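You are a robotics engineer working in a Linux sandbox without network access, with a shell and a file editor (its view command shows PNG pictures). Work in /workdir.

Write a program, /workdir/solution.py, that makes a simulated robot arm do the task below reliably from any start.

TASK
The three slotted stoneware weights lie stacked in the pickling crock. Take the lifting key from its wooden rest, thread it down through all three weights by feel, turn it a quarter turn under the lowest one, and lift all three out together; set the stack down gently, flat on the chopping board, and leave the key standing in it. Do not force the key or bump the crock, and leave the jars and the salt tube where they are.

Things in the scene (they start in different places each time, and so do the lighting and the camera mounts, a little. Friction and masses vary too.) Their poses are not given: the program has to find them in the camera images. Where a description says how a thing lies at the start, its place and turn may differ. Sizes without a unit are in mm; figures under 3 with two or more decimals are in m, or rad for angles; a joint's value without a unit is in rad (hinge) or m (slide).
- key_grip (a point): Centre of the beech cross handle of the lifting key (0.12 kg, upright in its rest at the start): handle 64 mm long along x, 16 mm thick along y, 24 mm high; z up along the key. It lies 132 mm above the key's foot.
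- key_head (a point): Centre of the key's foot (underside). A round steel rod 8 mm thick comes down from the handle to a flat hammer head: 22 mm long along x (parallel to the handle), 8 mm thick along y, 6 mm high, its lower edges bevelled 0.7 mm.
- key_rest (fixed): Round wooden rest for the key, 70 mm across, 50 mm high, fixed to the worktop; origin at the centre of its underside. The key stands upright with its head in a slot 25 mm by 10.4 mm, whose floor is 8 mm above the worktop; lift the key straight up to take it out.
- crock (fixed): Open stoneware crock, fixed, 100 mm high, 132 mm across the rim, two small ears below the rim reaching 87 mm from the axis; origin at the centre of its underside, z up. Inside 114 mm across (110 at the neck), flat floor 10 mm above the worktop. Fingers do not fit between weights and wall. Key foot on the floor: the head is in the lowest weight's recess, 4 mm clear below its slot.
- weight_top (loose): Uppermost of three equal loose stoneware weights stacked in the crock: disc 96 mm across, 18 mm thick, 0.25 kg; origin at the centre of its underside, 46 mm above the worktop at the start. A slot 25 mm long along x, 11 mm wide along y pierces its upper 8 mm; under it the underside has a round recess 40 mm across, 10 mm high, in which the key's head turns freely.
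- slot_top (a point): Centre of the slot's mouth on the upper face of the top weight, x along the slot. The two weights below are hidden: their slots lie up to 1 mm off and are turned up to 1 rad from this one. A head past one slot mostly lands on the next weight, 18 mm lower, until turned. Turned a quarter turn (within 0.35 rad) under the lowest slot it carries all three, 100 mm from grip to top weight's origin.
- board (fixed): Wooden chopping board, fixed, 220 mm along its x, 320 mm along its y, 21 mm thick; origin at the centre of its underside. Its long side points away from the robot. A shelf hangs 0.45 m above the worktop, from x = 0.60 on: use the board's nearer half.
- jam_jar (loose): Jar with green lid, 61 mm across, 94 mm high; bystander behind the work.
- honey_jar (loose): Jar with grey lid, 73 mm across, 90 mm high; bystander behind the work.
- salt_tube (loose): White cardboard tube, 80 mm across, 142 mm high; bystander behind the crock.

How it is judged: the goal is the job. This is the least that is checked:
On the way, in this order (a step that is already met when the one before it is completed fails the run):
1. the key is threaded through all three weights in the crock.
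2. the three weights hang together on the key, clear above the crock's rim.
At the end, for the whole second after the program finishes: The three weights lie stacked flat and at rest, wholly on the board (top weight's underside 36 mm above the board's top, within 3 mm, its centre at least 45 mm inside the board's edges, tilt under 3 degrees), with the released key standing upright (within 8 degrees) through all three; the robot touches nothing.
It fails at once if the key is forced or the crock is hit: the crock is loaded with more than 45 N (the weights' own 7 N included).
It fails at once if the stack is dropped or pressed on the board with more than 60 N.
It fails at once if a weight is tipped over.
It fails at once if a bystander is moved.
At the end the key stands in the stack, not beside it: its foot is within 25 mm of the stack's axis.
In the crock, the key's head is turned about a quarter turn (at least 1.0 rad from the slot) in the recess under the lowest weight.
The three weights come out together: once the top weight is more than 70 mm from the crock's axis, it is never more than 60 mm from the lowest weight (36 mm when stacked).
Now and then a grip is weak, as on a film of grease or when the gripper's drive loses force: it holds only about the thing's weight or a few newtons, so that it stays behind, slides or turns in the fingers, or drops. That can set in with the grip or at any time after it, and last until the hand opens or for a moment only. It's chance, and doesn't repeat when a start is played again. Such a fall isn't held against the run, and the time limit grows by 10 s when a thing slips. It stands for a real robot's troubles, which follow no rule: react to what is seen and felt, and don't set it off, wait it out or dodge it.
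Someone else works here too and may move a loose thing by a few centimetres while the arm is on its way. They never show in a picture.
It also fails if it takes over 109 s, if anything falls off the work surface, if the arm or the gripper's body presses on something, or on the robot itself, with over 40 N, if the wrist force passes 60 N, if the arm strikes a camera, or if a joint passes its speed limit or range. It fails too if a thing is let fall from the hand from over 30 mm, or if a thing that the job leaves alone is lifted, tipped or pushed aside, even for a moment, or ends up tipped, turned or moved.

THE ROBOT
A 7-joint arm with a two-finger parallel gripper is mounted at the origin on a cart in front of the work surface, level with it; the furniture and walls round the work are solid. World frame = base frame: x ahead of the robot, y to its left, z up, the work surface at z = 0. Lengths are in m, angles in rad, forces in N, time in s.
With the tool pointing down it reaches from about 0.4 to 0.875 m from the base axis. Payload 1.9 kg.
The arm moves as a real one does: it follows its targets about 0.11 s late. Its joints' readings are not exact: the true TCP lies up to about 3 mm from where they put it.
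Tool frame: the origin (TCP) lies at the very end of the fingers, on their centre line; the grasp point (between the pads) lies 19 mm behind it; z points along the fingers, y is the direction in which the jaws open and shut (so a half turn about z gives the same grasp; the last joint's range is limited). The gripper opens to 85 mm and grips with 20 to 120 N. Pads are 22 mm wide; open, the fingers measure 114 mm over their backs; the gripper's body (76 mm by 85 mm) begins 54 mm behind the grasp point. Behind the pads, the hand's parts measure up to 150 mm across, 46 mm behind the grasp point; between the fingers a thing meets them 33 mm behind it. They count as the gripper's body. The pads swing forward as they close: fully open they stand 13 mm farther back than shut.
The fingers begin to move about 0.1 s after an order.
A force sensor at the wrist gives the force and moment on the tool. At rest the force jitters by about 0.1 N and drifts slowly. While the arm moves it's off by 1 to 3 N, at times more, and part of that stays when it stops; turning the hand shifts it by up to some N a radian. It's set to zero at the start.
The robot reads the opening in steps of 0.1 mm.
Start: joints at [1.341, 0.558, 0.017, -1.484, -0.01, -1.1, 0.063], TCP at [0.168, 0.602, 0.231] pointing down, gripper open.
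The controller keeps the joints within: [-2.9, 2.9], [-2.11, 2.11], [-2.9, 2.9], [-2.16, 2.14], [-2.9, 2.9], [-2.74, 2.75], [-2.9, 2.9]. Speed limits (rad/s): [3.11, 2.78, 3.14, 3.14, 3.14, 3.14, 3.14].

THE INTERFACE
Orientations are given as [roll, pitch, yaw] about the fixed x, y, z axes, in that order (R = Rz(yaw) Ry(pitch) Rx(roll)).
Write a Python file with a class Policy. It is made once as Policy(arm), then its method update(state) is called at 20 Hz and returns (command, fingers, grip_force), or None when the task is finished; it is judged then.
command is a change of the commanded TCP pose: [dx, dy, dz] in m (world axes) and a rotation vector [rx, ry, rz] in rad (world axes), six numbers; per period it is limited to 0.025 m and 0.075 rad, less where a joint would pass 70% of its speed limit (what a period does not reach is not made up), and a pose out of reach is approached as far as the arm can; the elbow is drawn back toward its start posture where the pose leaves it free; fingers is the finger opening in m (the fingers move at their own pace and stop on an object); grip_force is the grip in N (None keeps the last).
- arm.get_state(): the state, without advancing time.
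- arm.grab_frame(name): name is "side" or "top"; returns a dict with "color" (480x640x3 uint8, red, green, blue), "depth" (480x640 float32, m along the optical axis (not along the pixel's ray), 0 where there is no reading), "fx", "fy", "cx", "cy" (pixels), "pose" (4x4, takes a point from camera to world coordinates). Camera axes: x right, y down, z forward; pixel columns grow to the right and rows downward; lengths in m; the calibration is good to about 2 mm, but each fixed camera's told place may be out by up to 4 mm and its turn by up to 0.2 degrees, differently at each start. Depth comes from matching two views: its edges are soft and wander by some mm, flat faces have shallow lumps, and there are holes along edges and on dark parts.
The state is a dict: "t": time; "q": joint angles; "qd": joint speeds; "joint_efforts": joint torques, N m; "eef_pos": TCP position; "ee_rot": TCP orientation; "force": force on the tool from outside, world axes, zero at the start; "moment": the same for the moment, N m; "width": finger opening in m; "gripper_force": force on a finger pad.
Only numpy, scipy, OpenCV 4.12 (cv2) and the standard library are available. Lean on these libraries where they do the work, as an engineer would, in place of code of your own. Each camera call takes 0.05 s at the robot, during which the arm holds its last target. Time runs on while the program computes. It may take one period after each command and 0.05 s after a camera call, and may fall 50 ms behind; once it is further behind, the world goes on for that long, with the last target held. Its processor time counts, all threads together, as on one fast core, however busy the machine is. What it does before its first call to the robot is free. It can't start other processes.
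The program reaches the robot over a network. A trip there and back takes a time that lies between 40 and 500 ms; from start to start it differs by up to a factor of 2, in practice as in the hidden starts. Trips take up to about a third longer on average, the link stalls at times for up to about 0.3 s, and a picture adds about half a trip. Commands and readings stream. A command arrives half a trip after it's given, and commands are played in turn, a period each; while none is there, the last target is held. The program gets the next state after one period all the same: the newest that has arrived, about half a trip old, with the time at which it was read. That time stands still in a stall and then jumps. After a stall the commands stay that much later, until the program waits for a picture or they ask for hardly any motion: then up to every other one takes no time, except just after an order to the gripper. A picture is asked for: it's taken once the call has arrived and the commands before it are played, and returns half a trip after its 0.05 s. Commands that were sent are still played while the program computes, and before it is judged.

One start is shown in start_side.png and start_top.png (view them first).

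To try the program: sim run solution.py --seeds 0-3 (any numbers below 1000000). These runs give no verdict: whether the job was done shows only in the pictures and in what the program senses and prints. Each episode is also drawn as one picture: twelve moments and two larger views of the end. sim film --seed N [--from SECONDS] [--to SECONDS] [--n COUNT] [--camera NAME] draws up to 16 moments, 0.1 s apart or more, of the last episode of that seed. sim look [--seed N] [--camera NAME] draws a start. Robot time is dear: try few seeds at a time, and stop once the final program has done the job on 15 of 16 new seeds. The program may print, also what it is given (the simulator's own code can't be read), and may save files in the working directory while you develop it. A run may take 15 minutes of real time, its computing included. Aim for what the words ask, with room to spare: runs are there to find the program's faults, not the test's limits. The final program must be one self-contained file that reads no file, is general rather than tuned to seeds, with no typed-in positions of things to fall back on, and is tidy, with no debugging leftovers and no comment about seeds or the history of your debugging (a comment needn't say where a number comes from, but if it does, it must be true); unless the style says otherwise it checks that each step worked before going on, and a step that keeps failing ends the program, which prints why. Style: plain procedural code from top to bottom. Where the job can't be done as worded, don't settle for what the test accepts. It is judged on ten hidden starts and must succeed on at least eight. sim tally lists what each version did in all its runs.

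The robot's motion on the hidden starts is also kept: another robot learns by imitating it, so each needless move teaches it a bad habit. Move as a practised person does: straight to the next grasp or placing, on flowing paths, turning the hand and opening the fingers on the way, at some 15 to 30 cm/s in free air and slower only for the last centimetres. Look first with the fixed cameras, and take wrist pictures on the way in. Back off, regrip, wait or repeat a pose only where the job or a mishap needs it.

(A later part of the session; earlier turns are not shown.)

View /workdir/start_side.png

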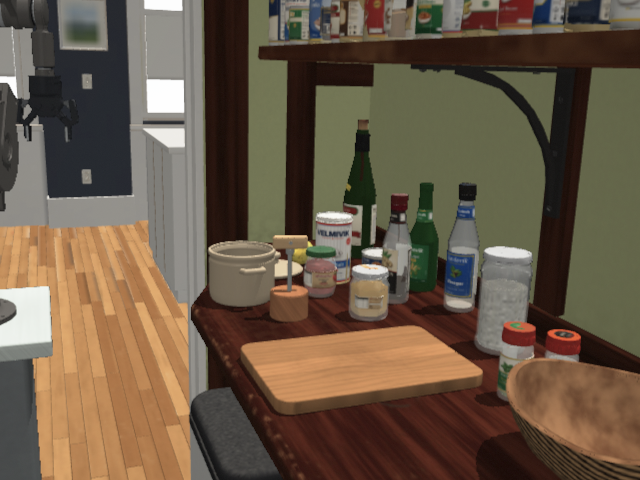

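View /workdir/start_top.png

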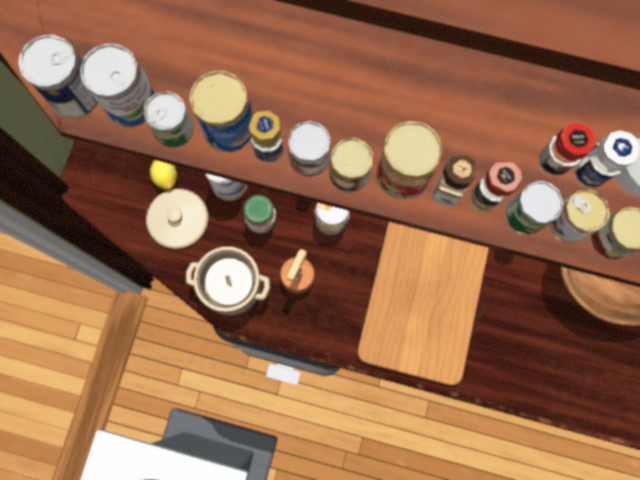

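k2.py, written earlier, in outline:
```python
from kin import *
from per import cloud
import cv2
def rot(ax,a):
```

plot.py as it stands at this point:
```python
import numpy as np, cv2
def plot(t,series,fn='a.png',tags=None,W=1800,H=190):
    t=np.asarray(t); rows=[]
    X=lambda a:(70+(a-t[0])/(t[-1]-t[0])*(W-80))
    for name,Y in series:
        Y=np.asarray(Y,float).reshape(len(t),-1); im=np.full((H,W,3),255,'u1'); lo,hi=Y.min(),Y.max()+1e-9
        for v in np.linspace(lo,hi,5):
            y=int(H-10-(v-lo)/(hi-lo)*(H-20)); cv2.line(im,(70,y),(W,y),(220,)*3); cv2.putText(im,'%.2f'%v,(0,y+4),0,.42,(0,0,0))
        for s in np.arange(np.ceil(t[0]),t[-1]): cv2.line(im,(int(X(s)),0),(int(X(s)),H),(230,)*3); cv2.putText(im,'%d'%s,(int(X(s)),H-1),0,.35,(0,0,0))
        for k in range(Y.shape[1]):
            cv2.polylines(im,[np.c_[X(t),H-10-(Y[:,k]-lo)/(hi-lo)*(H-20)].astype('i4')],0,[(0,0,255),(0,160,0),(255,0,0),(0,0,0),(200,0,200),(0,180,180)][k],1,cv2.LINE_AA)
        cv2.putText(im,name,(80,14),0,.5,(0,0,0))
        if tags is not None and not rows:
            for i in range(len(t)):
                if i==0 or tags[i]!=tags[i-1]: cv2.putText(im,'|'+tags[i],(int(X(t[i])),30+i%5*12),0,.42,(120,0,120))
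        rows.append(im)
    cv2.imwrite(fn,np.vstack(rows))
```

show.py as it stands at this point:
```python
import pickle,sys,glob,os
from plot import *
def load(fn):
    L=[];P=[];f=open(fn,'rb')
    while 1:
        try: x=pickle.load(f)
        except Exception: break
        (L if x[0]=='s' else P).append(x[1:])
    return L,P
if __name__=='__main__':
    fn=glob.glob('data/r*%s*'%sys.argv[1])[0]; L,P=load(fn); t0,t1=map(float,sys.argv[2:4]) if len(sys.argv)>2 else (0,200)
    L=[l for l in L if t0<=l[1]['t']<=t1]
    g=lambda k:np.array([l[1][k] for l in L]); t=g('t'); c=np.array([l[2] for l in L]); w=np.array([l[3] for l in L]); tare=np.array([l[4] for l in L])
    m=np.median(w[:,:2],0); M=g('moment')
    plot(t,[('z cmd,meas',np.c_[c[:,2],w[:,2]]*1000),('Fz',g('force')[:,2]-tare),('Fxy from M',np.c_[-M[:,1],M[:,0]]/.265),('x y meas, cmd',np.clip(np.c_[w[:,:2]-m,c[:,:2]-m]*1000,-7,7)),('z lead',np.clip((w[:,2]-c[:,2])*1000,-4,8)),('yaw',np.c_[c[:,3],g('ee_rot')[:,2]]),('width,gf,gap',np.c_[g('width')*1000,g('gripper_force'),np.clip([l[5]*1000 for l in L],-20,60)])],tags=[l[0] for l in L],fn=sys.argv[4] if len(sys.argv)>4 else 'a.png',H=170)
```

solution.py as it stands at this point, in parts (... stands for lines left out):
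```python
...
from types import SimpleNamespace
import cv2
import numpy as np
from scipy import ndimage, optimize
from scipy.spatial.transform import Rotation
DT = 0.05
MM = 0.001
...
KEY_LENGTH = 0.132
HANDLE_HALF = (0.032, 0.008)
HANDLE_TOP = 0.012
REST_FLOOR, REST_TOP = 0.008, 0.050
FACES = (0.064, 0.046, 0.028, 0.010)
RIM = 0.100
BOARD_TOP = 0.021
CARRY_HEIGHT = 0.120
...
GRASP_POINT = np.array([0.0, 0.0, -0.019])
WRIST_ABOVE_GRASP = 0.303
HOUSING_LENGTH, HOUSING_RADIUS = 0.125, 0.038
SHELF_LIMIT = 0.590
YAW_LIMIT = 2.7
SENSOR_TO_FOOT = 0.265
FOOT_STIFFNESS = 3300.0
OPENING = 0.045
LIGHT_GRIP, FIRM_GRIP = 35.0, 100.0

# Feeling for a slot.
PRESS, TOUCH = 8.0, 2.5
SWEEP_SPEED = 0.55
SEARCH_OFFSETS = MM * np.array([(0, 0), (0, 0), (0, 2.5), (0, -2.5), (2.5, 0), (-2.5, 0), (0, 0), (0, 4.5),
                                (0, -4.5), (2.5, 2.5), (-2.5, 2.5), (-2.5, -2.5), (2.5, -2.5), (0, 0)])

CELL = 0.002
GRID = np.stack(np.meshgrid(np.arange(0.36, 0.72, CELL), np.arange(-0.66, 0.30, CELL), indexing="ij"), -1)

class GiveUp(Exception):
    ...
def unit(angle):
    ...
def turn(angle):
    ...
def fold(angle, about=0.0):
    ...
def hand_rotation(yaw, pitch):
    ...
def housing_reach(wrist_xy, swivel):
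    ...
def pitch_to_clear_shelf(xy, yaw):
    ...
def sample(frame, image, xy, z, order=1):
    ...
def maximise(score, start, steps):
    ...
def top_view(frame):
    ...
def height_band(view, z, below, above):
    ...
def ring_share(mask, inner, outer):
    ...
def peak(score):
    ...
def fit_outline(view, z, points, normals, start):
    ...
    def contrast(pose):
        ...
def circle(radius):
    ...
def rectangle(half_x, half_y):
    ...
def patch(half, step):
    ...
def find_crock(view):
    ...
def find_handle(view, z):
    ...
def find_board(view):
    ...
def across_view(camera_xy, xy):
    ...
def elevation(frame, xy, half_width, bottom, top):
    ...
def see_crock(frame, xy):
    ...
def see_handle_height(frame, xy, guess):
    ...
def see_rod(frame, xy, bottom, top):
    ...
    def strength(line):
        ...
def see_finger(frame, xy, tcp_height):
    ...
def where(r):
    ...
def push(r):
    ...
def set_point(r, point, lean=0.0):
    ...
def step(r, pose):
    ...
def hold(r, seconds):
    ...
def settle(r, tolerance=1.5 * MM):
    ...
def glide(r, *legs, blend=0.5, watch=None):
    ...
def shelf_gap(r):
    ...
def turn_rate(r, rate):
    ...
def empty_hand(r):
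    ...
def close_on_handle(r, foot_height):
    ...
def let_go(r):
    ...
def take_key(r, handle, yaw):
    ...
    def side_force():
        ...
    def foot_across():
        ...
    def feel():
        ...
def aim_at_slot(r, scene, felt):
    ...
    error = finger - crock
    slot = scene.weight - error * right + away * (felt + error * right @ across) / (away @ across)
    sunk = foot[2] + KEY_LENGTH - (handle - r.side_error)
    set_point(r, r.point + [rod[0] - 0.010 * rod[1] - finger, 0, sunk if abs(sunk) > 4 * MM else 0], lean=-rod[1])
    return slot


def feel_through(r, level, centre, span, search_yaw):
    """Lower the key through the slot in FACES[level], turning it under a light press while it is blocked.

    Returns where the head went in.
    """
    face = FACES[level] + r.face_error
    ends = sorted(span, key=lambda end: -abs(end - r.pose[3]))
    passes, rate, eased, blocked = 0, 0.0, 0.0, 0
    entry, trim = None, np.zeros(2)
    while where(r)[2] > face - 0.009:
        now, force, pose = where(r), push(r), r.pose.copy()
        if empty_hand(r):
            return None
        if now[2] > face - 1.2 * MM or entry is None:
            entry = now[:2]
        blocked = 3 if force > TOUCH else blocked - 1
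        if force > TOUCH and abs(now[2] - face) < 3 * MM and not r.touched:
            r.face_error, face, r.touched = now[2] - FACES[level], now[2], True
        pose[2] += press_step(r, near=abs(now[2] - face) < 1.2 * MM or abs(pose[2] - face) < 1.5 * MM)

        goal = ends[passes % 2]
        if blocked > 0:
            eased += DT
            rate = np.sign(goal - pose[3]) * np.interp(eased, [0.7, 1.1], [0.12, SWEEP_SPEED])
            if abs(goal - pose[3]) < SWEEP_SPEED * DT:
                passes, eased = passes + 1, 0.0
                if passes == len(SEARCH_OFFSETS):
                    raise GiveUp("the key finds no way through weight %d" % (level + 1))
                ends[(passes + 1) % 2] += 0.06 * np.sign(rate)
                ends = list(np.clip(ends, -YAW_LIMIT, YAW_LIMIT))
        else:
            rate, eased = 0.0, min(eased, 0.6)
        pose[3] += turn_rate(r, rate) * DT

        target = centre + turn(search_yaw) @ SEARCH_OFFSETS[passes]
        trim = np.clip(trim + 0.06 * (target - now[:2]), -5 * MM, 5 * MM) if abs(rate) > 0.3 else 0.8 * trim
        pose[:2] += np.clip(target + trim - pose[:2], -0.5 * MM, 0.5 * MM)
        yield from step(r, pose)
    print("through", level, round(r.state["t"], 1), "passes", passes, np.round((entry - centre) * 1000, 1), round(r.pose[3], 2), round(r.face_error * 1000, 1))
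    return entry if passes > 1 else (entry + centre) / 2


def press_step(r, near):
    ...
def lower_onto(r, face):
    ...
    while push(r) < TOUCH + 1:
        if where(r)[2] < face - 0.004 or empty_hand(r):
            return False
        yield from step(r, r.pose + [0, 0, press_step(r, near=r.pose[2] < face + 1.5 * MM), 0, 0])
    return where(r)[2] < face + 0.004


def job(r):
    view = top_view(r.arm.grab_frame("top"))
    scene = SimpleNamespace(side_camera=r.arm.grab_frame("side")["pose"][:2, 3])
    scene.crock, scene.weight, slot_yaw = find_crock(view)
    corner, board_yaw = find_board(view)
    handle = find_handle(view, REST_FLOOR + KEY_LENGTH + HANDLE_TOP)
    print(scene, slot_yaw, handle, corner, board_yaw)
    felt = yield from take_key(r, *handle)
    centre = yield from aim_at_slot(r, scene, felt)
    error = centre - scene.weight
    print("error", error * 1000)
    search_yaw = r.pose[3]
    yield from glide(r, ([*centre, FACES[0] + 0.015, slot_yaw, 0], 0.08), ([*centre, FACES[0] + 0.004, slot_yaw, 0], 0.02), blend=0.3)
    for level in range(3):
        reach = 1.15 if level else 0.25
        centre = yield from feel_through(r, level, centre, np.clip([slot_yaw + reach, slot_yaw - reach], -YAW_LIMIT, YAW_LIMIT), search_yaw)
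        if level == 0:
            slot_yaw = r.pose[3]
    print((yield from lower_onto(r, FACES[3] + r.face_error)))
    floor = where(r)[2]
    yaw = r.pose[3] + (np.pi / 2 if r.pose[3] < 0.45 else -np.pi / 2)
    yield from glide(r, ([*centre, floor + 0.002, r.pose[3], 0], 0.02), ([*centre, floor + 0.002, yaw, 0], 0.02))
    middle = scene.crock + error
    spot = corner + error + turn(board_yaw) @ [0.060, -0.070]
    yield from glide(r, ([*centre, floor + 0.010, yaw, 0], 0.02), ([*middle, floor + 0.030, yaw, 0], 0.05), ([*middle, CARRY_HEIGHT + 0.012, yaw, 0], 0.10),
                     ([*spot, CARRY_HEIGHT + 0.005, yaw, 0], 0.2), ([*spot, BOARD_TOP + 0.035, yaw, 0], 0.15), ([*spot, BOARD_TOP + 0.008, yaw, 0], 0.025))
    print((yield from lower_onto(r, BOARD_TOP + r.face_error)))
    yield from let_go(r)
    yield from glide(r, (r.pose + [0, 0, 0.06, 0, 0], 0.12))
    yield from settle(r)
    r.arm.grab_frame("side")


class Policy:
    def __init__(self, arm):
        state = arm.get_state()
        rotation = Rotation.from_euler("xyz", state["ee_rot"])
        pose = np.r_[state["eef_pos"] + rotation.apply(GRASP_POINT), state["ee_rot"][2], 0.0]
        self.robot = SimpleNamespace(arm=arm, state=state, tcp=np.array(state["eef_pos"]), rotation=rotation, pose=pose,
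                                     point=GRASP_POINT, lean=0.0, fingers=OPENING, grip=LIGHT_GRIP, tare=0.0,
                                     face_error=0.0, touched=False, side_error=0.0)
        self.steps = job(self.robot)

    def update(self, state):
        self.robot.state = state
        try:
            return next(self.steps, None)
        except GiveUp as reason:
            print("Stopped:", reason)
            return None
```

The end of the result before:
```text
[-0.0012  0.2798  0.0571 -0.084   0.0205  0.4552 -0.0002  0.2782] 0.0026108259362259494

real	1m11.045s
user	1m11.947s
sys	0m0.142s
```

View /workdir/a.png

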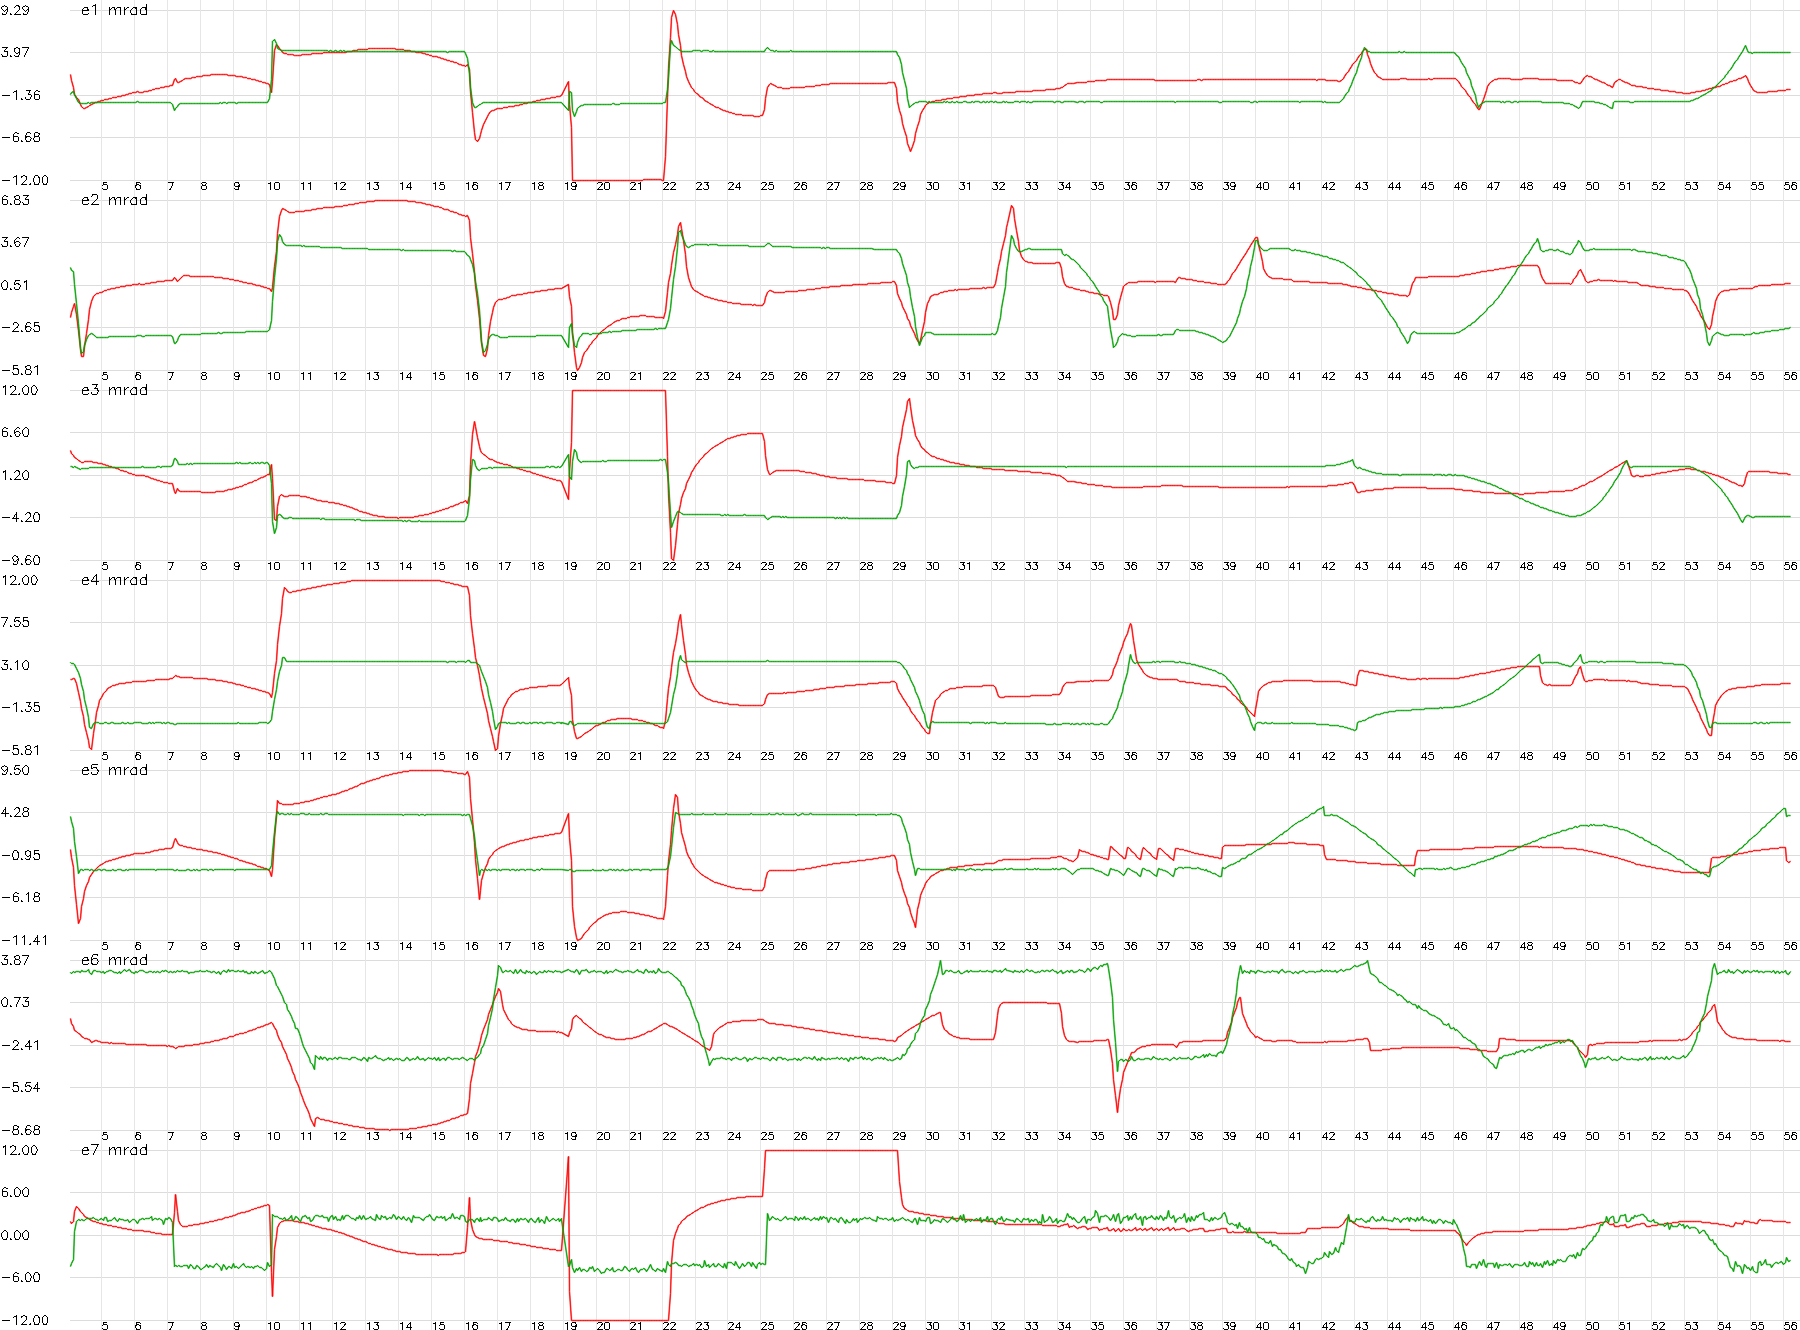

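```bash
cd /workdir; cat > msim.py <<'E'
"""Offline model of the servo and the three slots, for tuning the contact control."""
import numpy as np
from scipy.spatial.transform import Rotation as Rot
from k2 import fk
Q0=np.array([1.341,0.558,0.017,-1.484,-0.01,-1.1,0.063]); W=np.array([0,1,1,1,1,1,0])*.027
KP=np.array([6000,6800,5500,2700,1400,600,400.]); FR=np.array([13.5,20.5,11,13.5,4.2,2,.55]); M=np.array([4,5,2,1.5,.4,.15,.05]); KD=2*np.sqrt(KP*M)*.8
FLIP=np.diag([-1,-1,1.]); H=.0025
class Arm:
    def __init__(s,tcp,yaw,rng,faces,slots,offs,centre,lat=4,thr=.2,fs=1):
        s.rng=rng; s.faces=faces; s.slots=list(slots); s.offs=[np.array(centre)+o for o in offs]; s.lat=lat; s.thr=thr; s.fr=FR*fs
        s.P=np.array(tcp,float); s.R=Rot.from_euler('xyz',[np.pi,0,yaw]).as_matrix(); s.x=np.array([0,.45,-.15,-1.8,.05,-.9,-yaw])
        for i in range(25): s.ik(np.zeros(6),.2)
        s.q=s.x.copy(); s.qt=s.x.copy(); s.v=np.zeros(7); s.I=np.zeros(7); s.t=0; s.F=0; s.lvl=0; s.cq=[np.zeros(6)]*(lat//2+1); s.sq=[]; s.peak=0; s.log=[]
        for i in range(lat): s.step(np.zeros(6))
    def ik(s,d,g=1):
        s.P=s.P+d[:3]; s.R=Rot.from_rotvec(d[3:]).as_matrix()@s.R
        for it in range(2):
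            ps,Rs,J=fk(s.x); Jp=np.linalg.pinv(J); Re=s.R@(Rs[-1]@FLIP).T
            e=np.r_[s.P-ps[-1],.5*(Re[2,1]-Re[1,2]),.5*(Re[0,2]-Re[2,0]),.5*(Re[1,0]-Re[0,1])]
            s.x=s.x+Jp@e+(it==0)*g*(np.eye(7)-Jp@J)@(W*(Q0-s.x))
    def get_state(s): return s.sq[-min(len(s.sq),s.lat-s.lat//2+1)]
    def step(s,d):
        s.cq.append(np.array(d)); x0=s.x.copy(); s.ik(s.cq.pop(0)); n=int(.05/H)
        ps,Rs,J=fk(s.q); foot=ps[-1]+Rs[-1][:,2]*.113; q1=s.q.copy(); yaw=np.arctan2(*(Rs[-1]@FLIP)[[1,0],0]); Jz=J[2]
        L=s.lvl; face=s.faces[L]; sup=face
        if L<3:
            a=(yaw-s.slots[L]+np.pi/2)%np.pi-np.pi/2; c,sn=np.cos(s.slots[L]),np.sin(s.slots[L]); o=foot[:2]-s.offs[L]; o=np.abs([c*o[0]+sn*o[1],-sn*o[0]+c*o[1]])*1000
            over=max(o[0]+11*np.cos(a)+4*abs(np.sin(a))-12.5,o[1]+11*abs(np.sin(a))+4*np.cos(a)-5.5)
            if over<.5 or foot[2]<face-.0007:
                sup=s.faces[L+1]; s.slots[L]+=a-np.clip(a,-.15,.15)
            if foot[2]<face-.014: s.lvl+=1
        for i in range(n):
            tg=x0+(s.x-x0)*(i+1)/n; vt=(tg-s.qt)/.04; s.qt+=vt*H
            z=foot[2]+Jz@(s.q-q1); s.F=max(0,6e4*(sup-z)-300*(Jz@s.v)) if z<sup else 0
            e=s.qt-s.q
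            if abs(vt).max()<s.thr: s.I+=5*KP*e*H
            tau=KP*e+KD*vt+s.I+Jz*s.F; p=M*s.v+tau*H; f=s.fr*H*np.where(s.v==0,1.12,1)
            s.v=np.where(abs(p)>f,(p-np.sign(p)*s.fr*H)/(M+KD*H),0); s.q=s.q+s.v*H
        s.t+=.05; ps,Rs,J=fk(s.q); s.peak=max(s.peak,s.F)
        s.sq.append(dict(t=s.t,q=s.q.copy(),qd=s.v.copy(),eef_pos=ps[-1],ee_rot=Rot.from_matrix(Rs[-1]@FLIP).as_euler('xyz'),force=np.array([0,0,s.F])+s.rng.normal(0,.45,3),moment=np.zeros(3),width=.015,gripper_force=100))
        return s.get_state()
if __name__=='__main__':
    import pickle; from plot import plot
    log,_=pickle.load(open('data/e803785.pkl','rb')); log=log[80:]
    a=Arm([.49,-.04,.19],0,np.random.default_rng(0),[0]*4,[0]*3,[np.zeros(2)]*3,[0,0]); S=[a.step(l[3]) for l in log]
    c=np.array([l[2] for l in log])[:,:3]; c=np.vstack([c[:7],c[:-7]]); t=[s['t'] for s in S]
    plot(t,[('real',(np.array([l[1]['eef_pos'] for l in log])-c).clip(-.005,.005)*1e3),('model',(np.array([s['eef_pos'] for s in S])-c).clip(-.005,.005)*1e3)],H=350)
E
time python3 msim.py
```

View /workdir/a.png

```text

real	0m4.359s
user	0m4.438s
sys	0m0.295s
```

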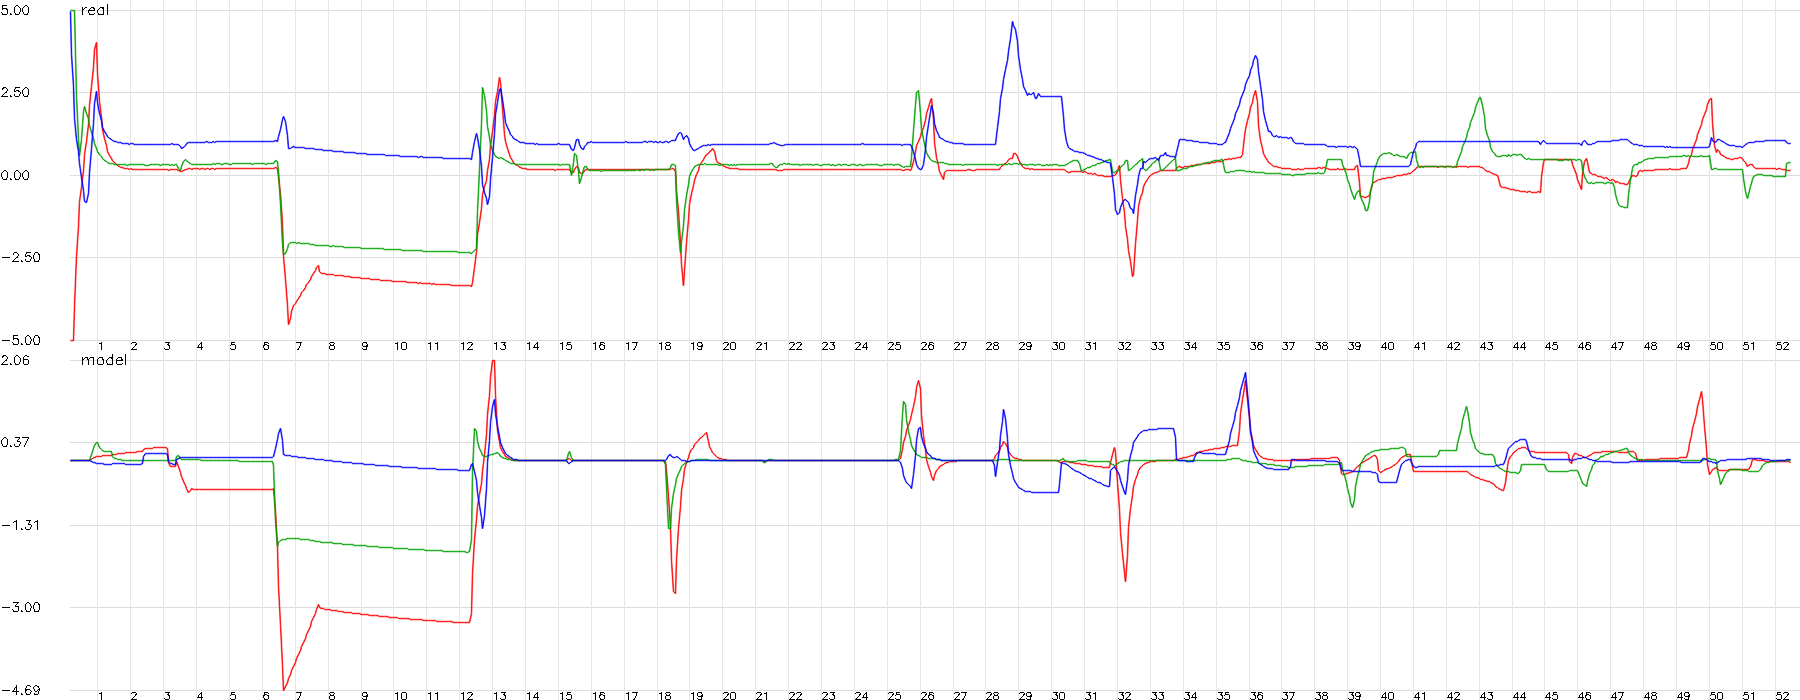

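```bash
cd /workdir; python3 - <<'E'
s=open('solution.py').read()
a=s.index("def feel_through"); b=s.index("def job(r)")
s=s[:a]+'''def sink(r, xy, goal, careful_above):
    """Lower the key to the height `goal`, slowly while it is above careful_above; False if it is stopped."""
    while where(r)[2] > goal + 1.2 * MM:
        if push(r) > TOUCH or empty_hand(r):
            return False
        pose = r.pose.copy()
        careful = where(r)[2] > careful_above or where(r)[2] - pose[2] > 8 * MM
        if not r.stale:
            pose[2] = max(pose[2] - DT * (CREEP if careful else 0.018), goal)
            pose[:2] += np.clip(xy - pose[:2], -0.2 * MM, 0.2 * MM)
        yield from step(r, pose)
    return True


def sweep(r, face, xy, end):
    """Land on a weight while turning steadily toward `end`; return where the head dropped in, or None.

    The servos hold a light press only while the hand keeps turning, so the key lifts off before the turn ends.
    """
    way = np.sign(end - r.pose[3])
    surface, trim, entry = None, np.zeros(2), xy
    while way * (end - r.pose[3]) > 0 and not empty_hand(r):
        now, force, pose = where(r), push(r), r.pose.copy()
        if force > TOUCH:
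            entry = now[:2]
            surface = now[2] if surface is None else surface + 0.1 * (now[2] - surface)
            if not r.stale:
                pose[2] += 0.010 * MM * (force - PRESS) + 0.02 * MM * max(force - 2 * PRESS, 0)
        elif now[2] < (face - 2 * MM if surface is None else surface - 0.6 * MM):
            break
        elif not r.stale:
            pose[2] -= DT * (0.010 if pose[2] > face and surface is None else 0.0025)
        pose[3] += turn_rate(r, way * SWEEP_SPEED) * DT
        trim = np.clip(trim + 0.05 * (xy - now[:2]), -4 * MM, 4 * MM)
        pose[:2] = xy + trim
        yield from step(r, pose)
    else:
        entry = None
        for _ in range(6):
            yield from step(r, r.pose + [0, 0, 0.6 * MM, way * SWEEP_SPEED * DT / 2, 0])
    if surface is not None:
        r.face_error += surface - face
    return entry


def feel_through(r, level, centre, span, search_yaw):
    """Find the slot in FACES[level], somewhere in the span of yaws, and pass it; return where it is."""
    for tries, offset in enumerate(SEARCH_OFFSETS):
        xy = centre + turn(search_yaw) @ offset
        face = FACES[level] + r.face_error
        wider = RUN_UP + 0.03 * tries
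        ends = np.clip([span[0] - wider, span[1] + wider], -YAW_LIMIT, YAW_LIMIT)
        start, end = sorted(ends, key=lambda e: abs(e - r.pose[3]) + (9 if abs(e) == YAW_LIMIT and not tries else 0))
        yield from glide(r, ([*r.pose[:2], face + HOVER, r.pose[3], 0], 0.03), ([*xy, face + HOVER, start, 0], 0.02), blend=0.3)
        yield from hold(r, SETTLING)
        entry = yield from sweep(r, face, xy, end)
        if empty_hand(r):
            return None
        face = FACES[level] + r.face_error
        if entry is not None:
            entry = entry if tries else (entry + centre) / 2
            if (yield from sink(r, entry, FACES[level + 1] + r.face_error + HOVER, face - 1.3 * MM)):
                print("through", level, round(r.state["t"], 1), "tries", tries, np.round((entry - centre) * 1000, 1), round(r.pose[3], 2), round(r.face_error * 1000, 1))
                return entry
    raise GiveUp("the key finds no way through weight %d" % (level + 1))


def thread(r, centre, slot_yaw, search_yaw):
    yield from glide(r, ([*centre, FACES[0] + 0.015, slot_yaw, 0], 0.08), ([*centre, FACES[0] + 0.003, slot_yaw, 0], 0.02), blend=0.3)
    if not (yield from sink(r, centre, FACES[1] + HOVER, FACES[0] - 2 * MM)):
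        print("blocked at", where(r)[2])
        r.face_error = np.clip(where(r)[2] - FACES[0], -3 * MM, 3 * MM)
        centre = yield from feel_through(r, 0, centre, (slot_yaw - 0.15, slot_yaw + 0.15), search_yaw)
    slot_yaw = r.pose[3]
    for level in (1, 2):
        centre = yield from feel_through(r, level, centre, (slot_yaw - 1.0, slot_yaw + 1.0), search_yaw)
    yaw = r.pose[3] + (np.pi / 2 if r.pose[3] < 0.45 else -np.pi / 2)
    low = FACES[3] + r.face_error + 1.5 * MM
    yield from glide(r, ([*centre, low, r.pose[3], 0], 0.02), blend=0.1)
    way = np.sign(yaw - r.pose[3])
    for _ in range(16):
        yield from step(r, r.pose + [0, 0, 0, way * 0.12 * DT, 0])
    yield from glide(r, ([*centre, low, yaw, 0], 0.02), blend=0.3)
    return centre


def lower_onto(r, face):
    """Lower the key until its foot meets something at about the height `face`; True if it does."""
    while push(r) < TOUCH:
        if where(r)[2] < face - 0.004 or empty_hand(r):
            return False
        yield from step(r, r.pose - [0, 0, DT * (CREEP if r.pose[2] < face + 2 * MM else 0.016) * (not r.stale), 0, 0])
    return where(r)[2] < face + 0.004


'''+s[b:]
a=s.index("    search_yaw = r.pose[3]\n"); b=s.index("    middle = scene.crock")
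s=s[:a]+"    centre = yield from thread(r, centre, slot_yaw, r.pose[3])\n    floor, yaw = FACES[3] + r.face_error, r.pose[3]\n"+s[b:]
s=s.replace("SWEEP_SPEED = 0.55","SWEEP_SPEED, RUN_UP = 0.55, 0.30\nCREEP, HOVER, SETTLING = 0.003, 0.0025, 0.7")
s=s.replace("        self.robot.state = state\n","        self.robot.stale = state[\"t\"] == self.robot.state[\"t\"]\n        self.robot.state = state\n")
s=s.replace('tcp=np.array(state["eef_pos"])','tcp=state["eef_pos"] + START_SAG').replace("OPENING = 0.045","OPENING = 0.045\nSTART_SAG = MM * np.array([0.25, 0.3, 1.0])")
open('solution.py','w').write(s)
s=open('msim.py').read()
s=s.replace("s.cq.append(np.array(d)); x0=s.x.copy(); s.ik(s.cq.pop(0)); n=int(.05/H)","""s.cq.append(np.array(d)); x0=s.x.copy(); n=int(.05/H)
        if s.stall<=0 and s.t>1 and s.rng.random()<s.ps: s.stall=s.rng.integers(1,7)
        s.stall-=1; st=s.stall>=0
        if not st:
            if len(s.cq)>s.lat//2+2 and abs(s.cq[0][:3]).max()<1e-4 and abs(s.cq[0][3:]).max()<1e-3: s.ik(s.cq.pop(0))
            s.ik(s.cq.pop(0))""").replace("s.rng=rng;","s.rng=rng; s.stall=0; s.ps=.004;")
s=s.replace("        return s.get_state()\nif","        if not st or not hasattr(s,'last'): s.last=s.get_state()\n        return s.last\nif")
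open('msim.py','w').write(s)
E
cat > mt.py <<'E'
import os; os.environ['OMP_NUM_THREADS']=os.environ['OPENBLAS_NUM_THREADS']='1'
import sys,io,contextlib,pickle,numpy as np,multiprocessing as mp
import solution as S, msim
for a in sys.argv[2:]:
    k,v=a.split('='); setattr(S,k,float(v))
def one(seed,save=False):
    rng=np.random.default_rng(seed); c=np.array([rng.uniform(.485,.52),rng.uniform(-.06,-.005)]); y=rng.uniform(-1.57,1.57)
    faces=np.array(S.FACES)+rng.normal(0,.0006); e=rng.normal(0,.0008,2)
    a=msim.Arm([*c,.233],-.25,rng,faces,[y,y+rng.uniform(-1,1),y+rng.uniform(-1,1)],[np.zeros(2),rng.uniform(-.0007,.0007,2),rng.uniform(-.0007,.0007,2)],c,lat=int(rng.integers(2,7)),thr=rng.uniform(.15,.3),fs=rng.uniform(.85,1.15))
    S.START_SAG=np.zeros(3); P=S.Policy(a); r=P.robot; S.set_point(r,np.array([0,0,.113]))
    P.steps=S.mthread(r,c+e,S.fold(y+rng.normal(0,.06)),-.25) if hasattr(S,'mthread') else S.thread(r,c+e,S.fold(y+rng.normal(0,.06)),-.25)
    st=a.get_state(); out=io.StringIO(); gap=1; L=[]; pk={}
    with contextlib.redirect_stdout(out):
        while a.t<90:
            o=P.update(st)
            if o is None: break
            g=P.steps; names=[]
            while g is not None and hasattr(g,'gi_code'): names.append(g.gi_code.co_name); g=g.gi_yieldfrom
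            tag=[n for n in names if n!='step'][-1]
            L.append(('s',tag,st,r.pose.copy(),S.where(r),0,S.shelf_gap(r))); gap=min(gap,L[-1][-1]); st=a.step(o[0]); pk[tag]=max(pk.get(tag,0),round(a.F))
    if save:
        with open('data/rmodel.pkl','wb') as f: [pickle.dump(l,f) for l in L]
    lock=abs(S.fold(r.pose[3]-a.slots[2]))
    return seed,a.lvl,round(a.t,1),round(a.peak),round(gap*1000),round(lock,2),a.lat,[l.split()[4] if l[0]=='t' else l[:7] for l in out.getvalue().splitlines()],pk
if __name__=='__main__':
    if sys.argv[1][0]=='s': print(one(int(sys.argv[1][1:]),True)); sys.exit()
    R=mp.Pool(4).map(one,range(int(sys.argv[1])))
    for x in R:
        if len(R)<=24 or x[1]<3 or x[3]>27 or x[2]>45 or x[4]<4 or x[5]<1.25: print(*x)
    A=np.array([x[1:6] for x in R]); print('done',(A[:,0]==3).mean(),'time',A[:,1].mean().round(1),A[:,1].max(),'peak',np.percentile(A[:,2],[50,90,100]),'gap',A[:,3].min(),'lock',A[:,4].min())
E
time python3 mt.py 24; python3 mt.py s0; python3 show.py model
```

View /workdir/a.png

```text
0 3 19.9 26 25 1.42 3 ['0', '0'] {'glide': 3, 'sink': 0, 'hold': 26, 'sweep': 11, 'thread': 6}
1 1 90.0 27 32 1.46 6 ['blocked', '6'] {'glide': 27, 'sink': 11, 'hold': 9, 'sweep': 19}
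2 1 90.0 31 30 0.5 5 [] {'glide': 16, 'sink': 0, 'hold': 0, 'sweep': 31}
3 3 18.5 12 40 1.44 4 ['0', '0'] {'glide': 4, 'sink': 0, 'hold': 3, 'sweep': 12, 'thread': 3}
4 2 90.0 26 12 1.3 6 ['blocked', '0', '0'] {'glide': 18, 'sink': 7, 'hold': 11, 'sweep': 26}
5 3 20.7 17 25 1.42 3 ['0', '0'] {'glide': 12, 'sink': 0, 'hold': 17, 'sweep': 11, 'thread': 0}
6 1 90.0 20 21 1.35 4 ['blocked', '1'] {'glide': 20, 'sink': 7, 'hold': 12, 'sweep': 19}
7 2 90.0 26 23 0.22 5 ['1'] {'glide': 11, 'sink': 8, 'hold': 7, 'sweep': 26}
8 3 19.0 23 47 1.42 2 ['0', '0'] {'glide': 7, 'sink': 0, 'hold': 23, 'sweep': 9, 'thread': 9}
9 3 86.0 35 9 1.42 5 ['5', '5'] {'glide': 34, 'sink': 35, 'hold': 24, 'sweep': 19, 'thread': 0}
10 3 67.3 34 9 1.42 5 ['6', '1'] {'glide': 13, 'sink': 34, 'hold': 9, 'sweep': 16, 'thread': 0}
11 3 16.1 6 48 1.48 4 ['0', '0'] {'glide': 2, 'sink': 2, 'hold': 5, 'sweep': 6, 'thread': 0}
12 2 90.0 25 35 0.1 4 ['0'] {'glide': 17, 'sink': 20, 'hold': 25, 'sweep': 15}
13 2 90.0 46 18 0.36 6 ['6'] {'glide': 46, 'sink': 43, 'hold': 7, 'sweep': 19}
14 3 18.5 9 10 1.42 2 ['0', '0'] {'glide': 0, 'sink': 0, 'hold': 0, 'sweep': 9, 'thread': 0}
15 3 50.8 43 25 1.42 2 ['2', '3'] {'glide': 43, 'sink': 11, 'hold': 0, 'sweep': 16, 'thread': 0}
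16 3 58.7 37 25 1.42 4 ['5', '1'] {'glide': 13, 'sink': 0, 'hold': 37, 'sweep': 15, 'thread': 0}
17 2 90.0 28 10 1.47 5 ['blocked', '0', '0'] {'glide': 28, 'sink': 13, 'hold': 0, 'sweep': 22}
18 1 90.0 28 29 1.29 5 [] {'glide': 20, 'sink': 0, 'hold': 0, 'sweep': 28}
19 2 90.0 24 31 0.1 5 ['2'] {'glide': 8, 'sink': 0, 'hold': 11, 'sweep': 24}
20 3 20.4 15 38 1.42 5 ['0', '0'] {'glide': 3, 'sink': 0, 'hold': 11, 'sweep': 15, 'thread': 0}
21 3 30.1 29 25 1.42 4 ['blocked', '0', '0', '2'] {'glide': 22, 'sink': 9, 'hold': 29, 'sweep': 17, 'thread': 0}
22 3 58.9 15 28 1.42 3 ['5', '1'] {'glide': 5, 'sink': 0, 'hold': 4, 'sweep': 15, 'thread': 0}
23 3 29.9 32 25 1.42 4 ['0', '2'] {'glide': 32, 'sink': 10, 'hold': 4, 'sweep': 12, 'thread': 0}
done 0.5833333333333334 time 59.0 90.0 peak [26.  36.4 46. ] gap 9.0 lock 0.1
(0, 3, 19.9, 26, 25, np.float64(1.42), 3, ['0', '0'], {'glide': 3, 'sink': 0, 'hold': 26, 'sweep': 11, 'thread': 6})

real	0m23.778s
user	1m22.981s
sys	0m0.385s
```

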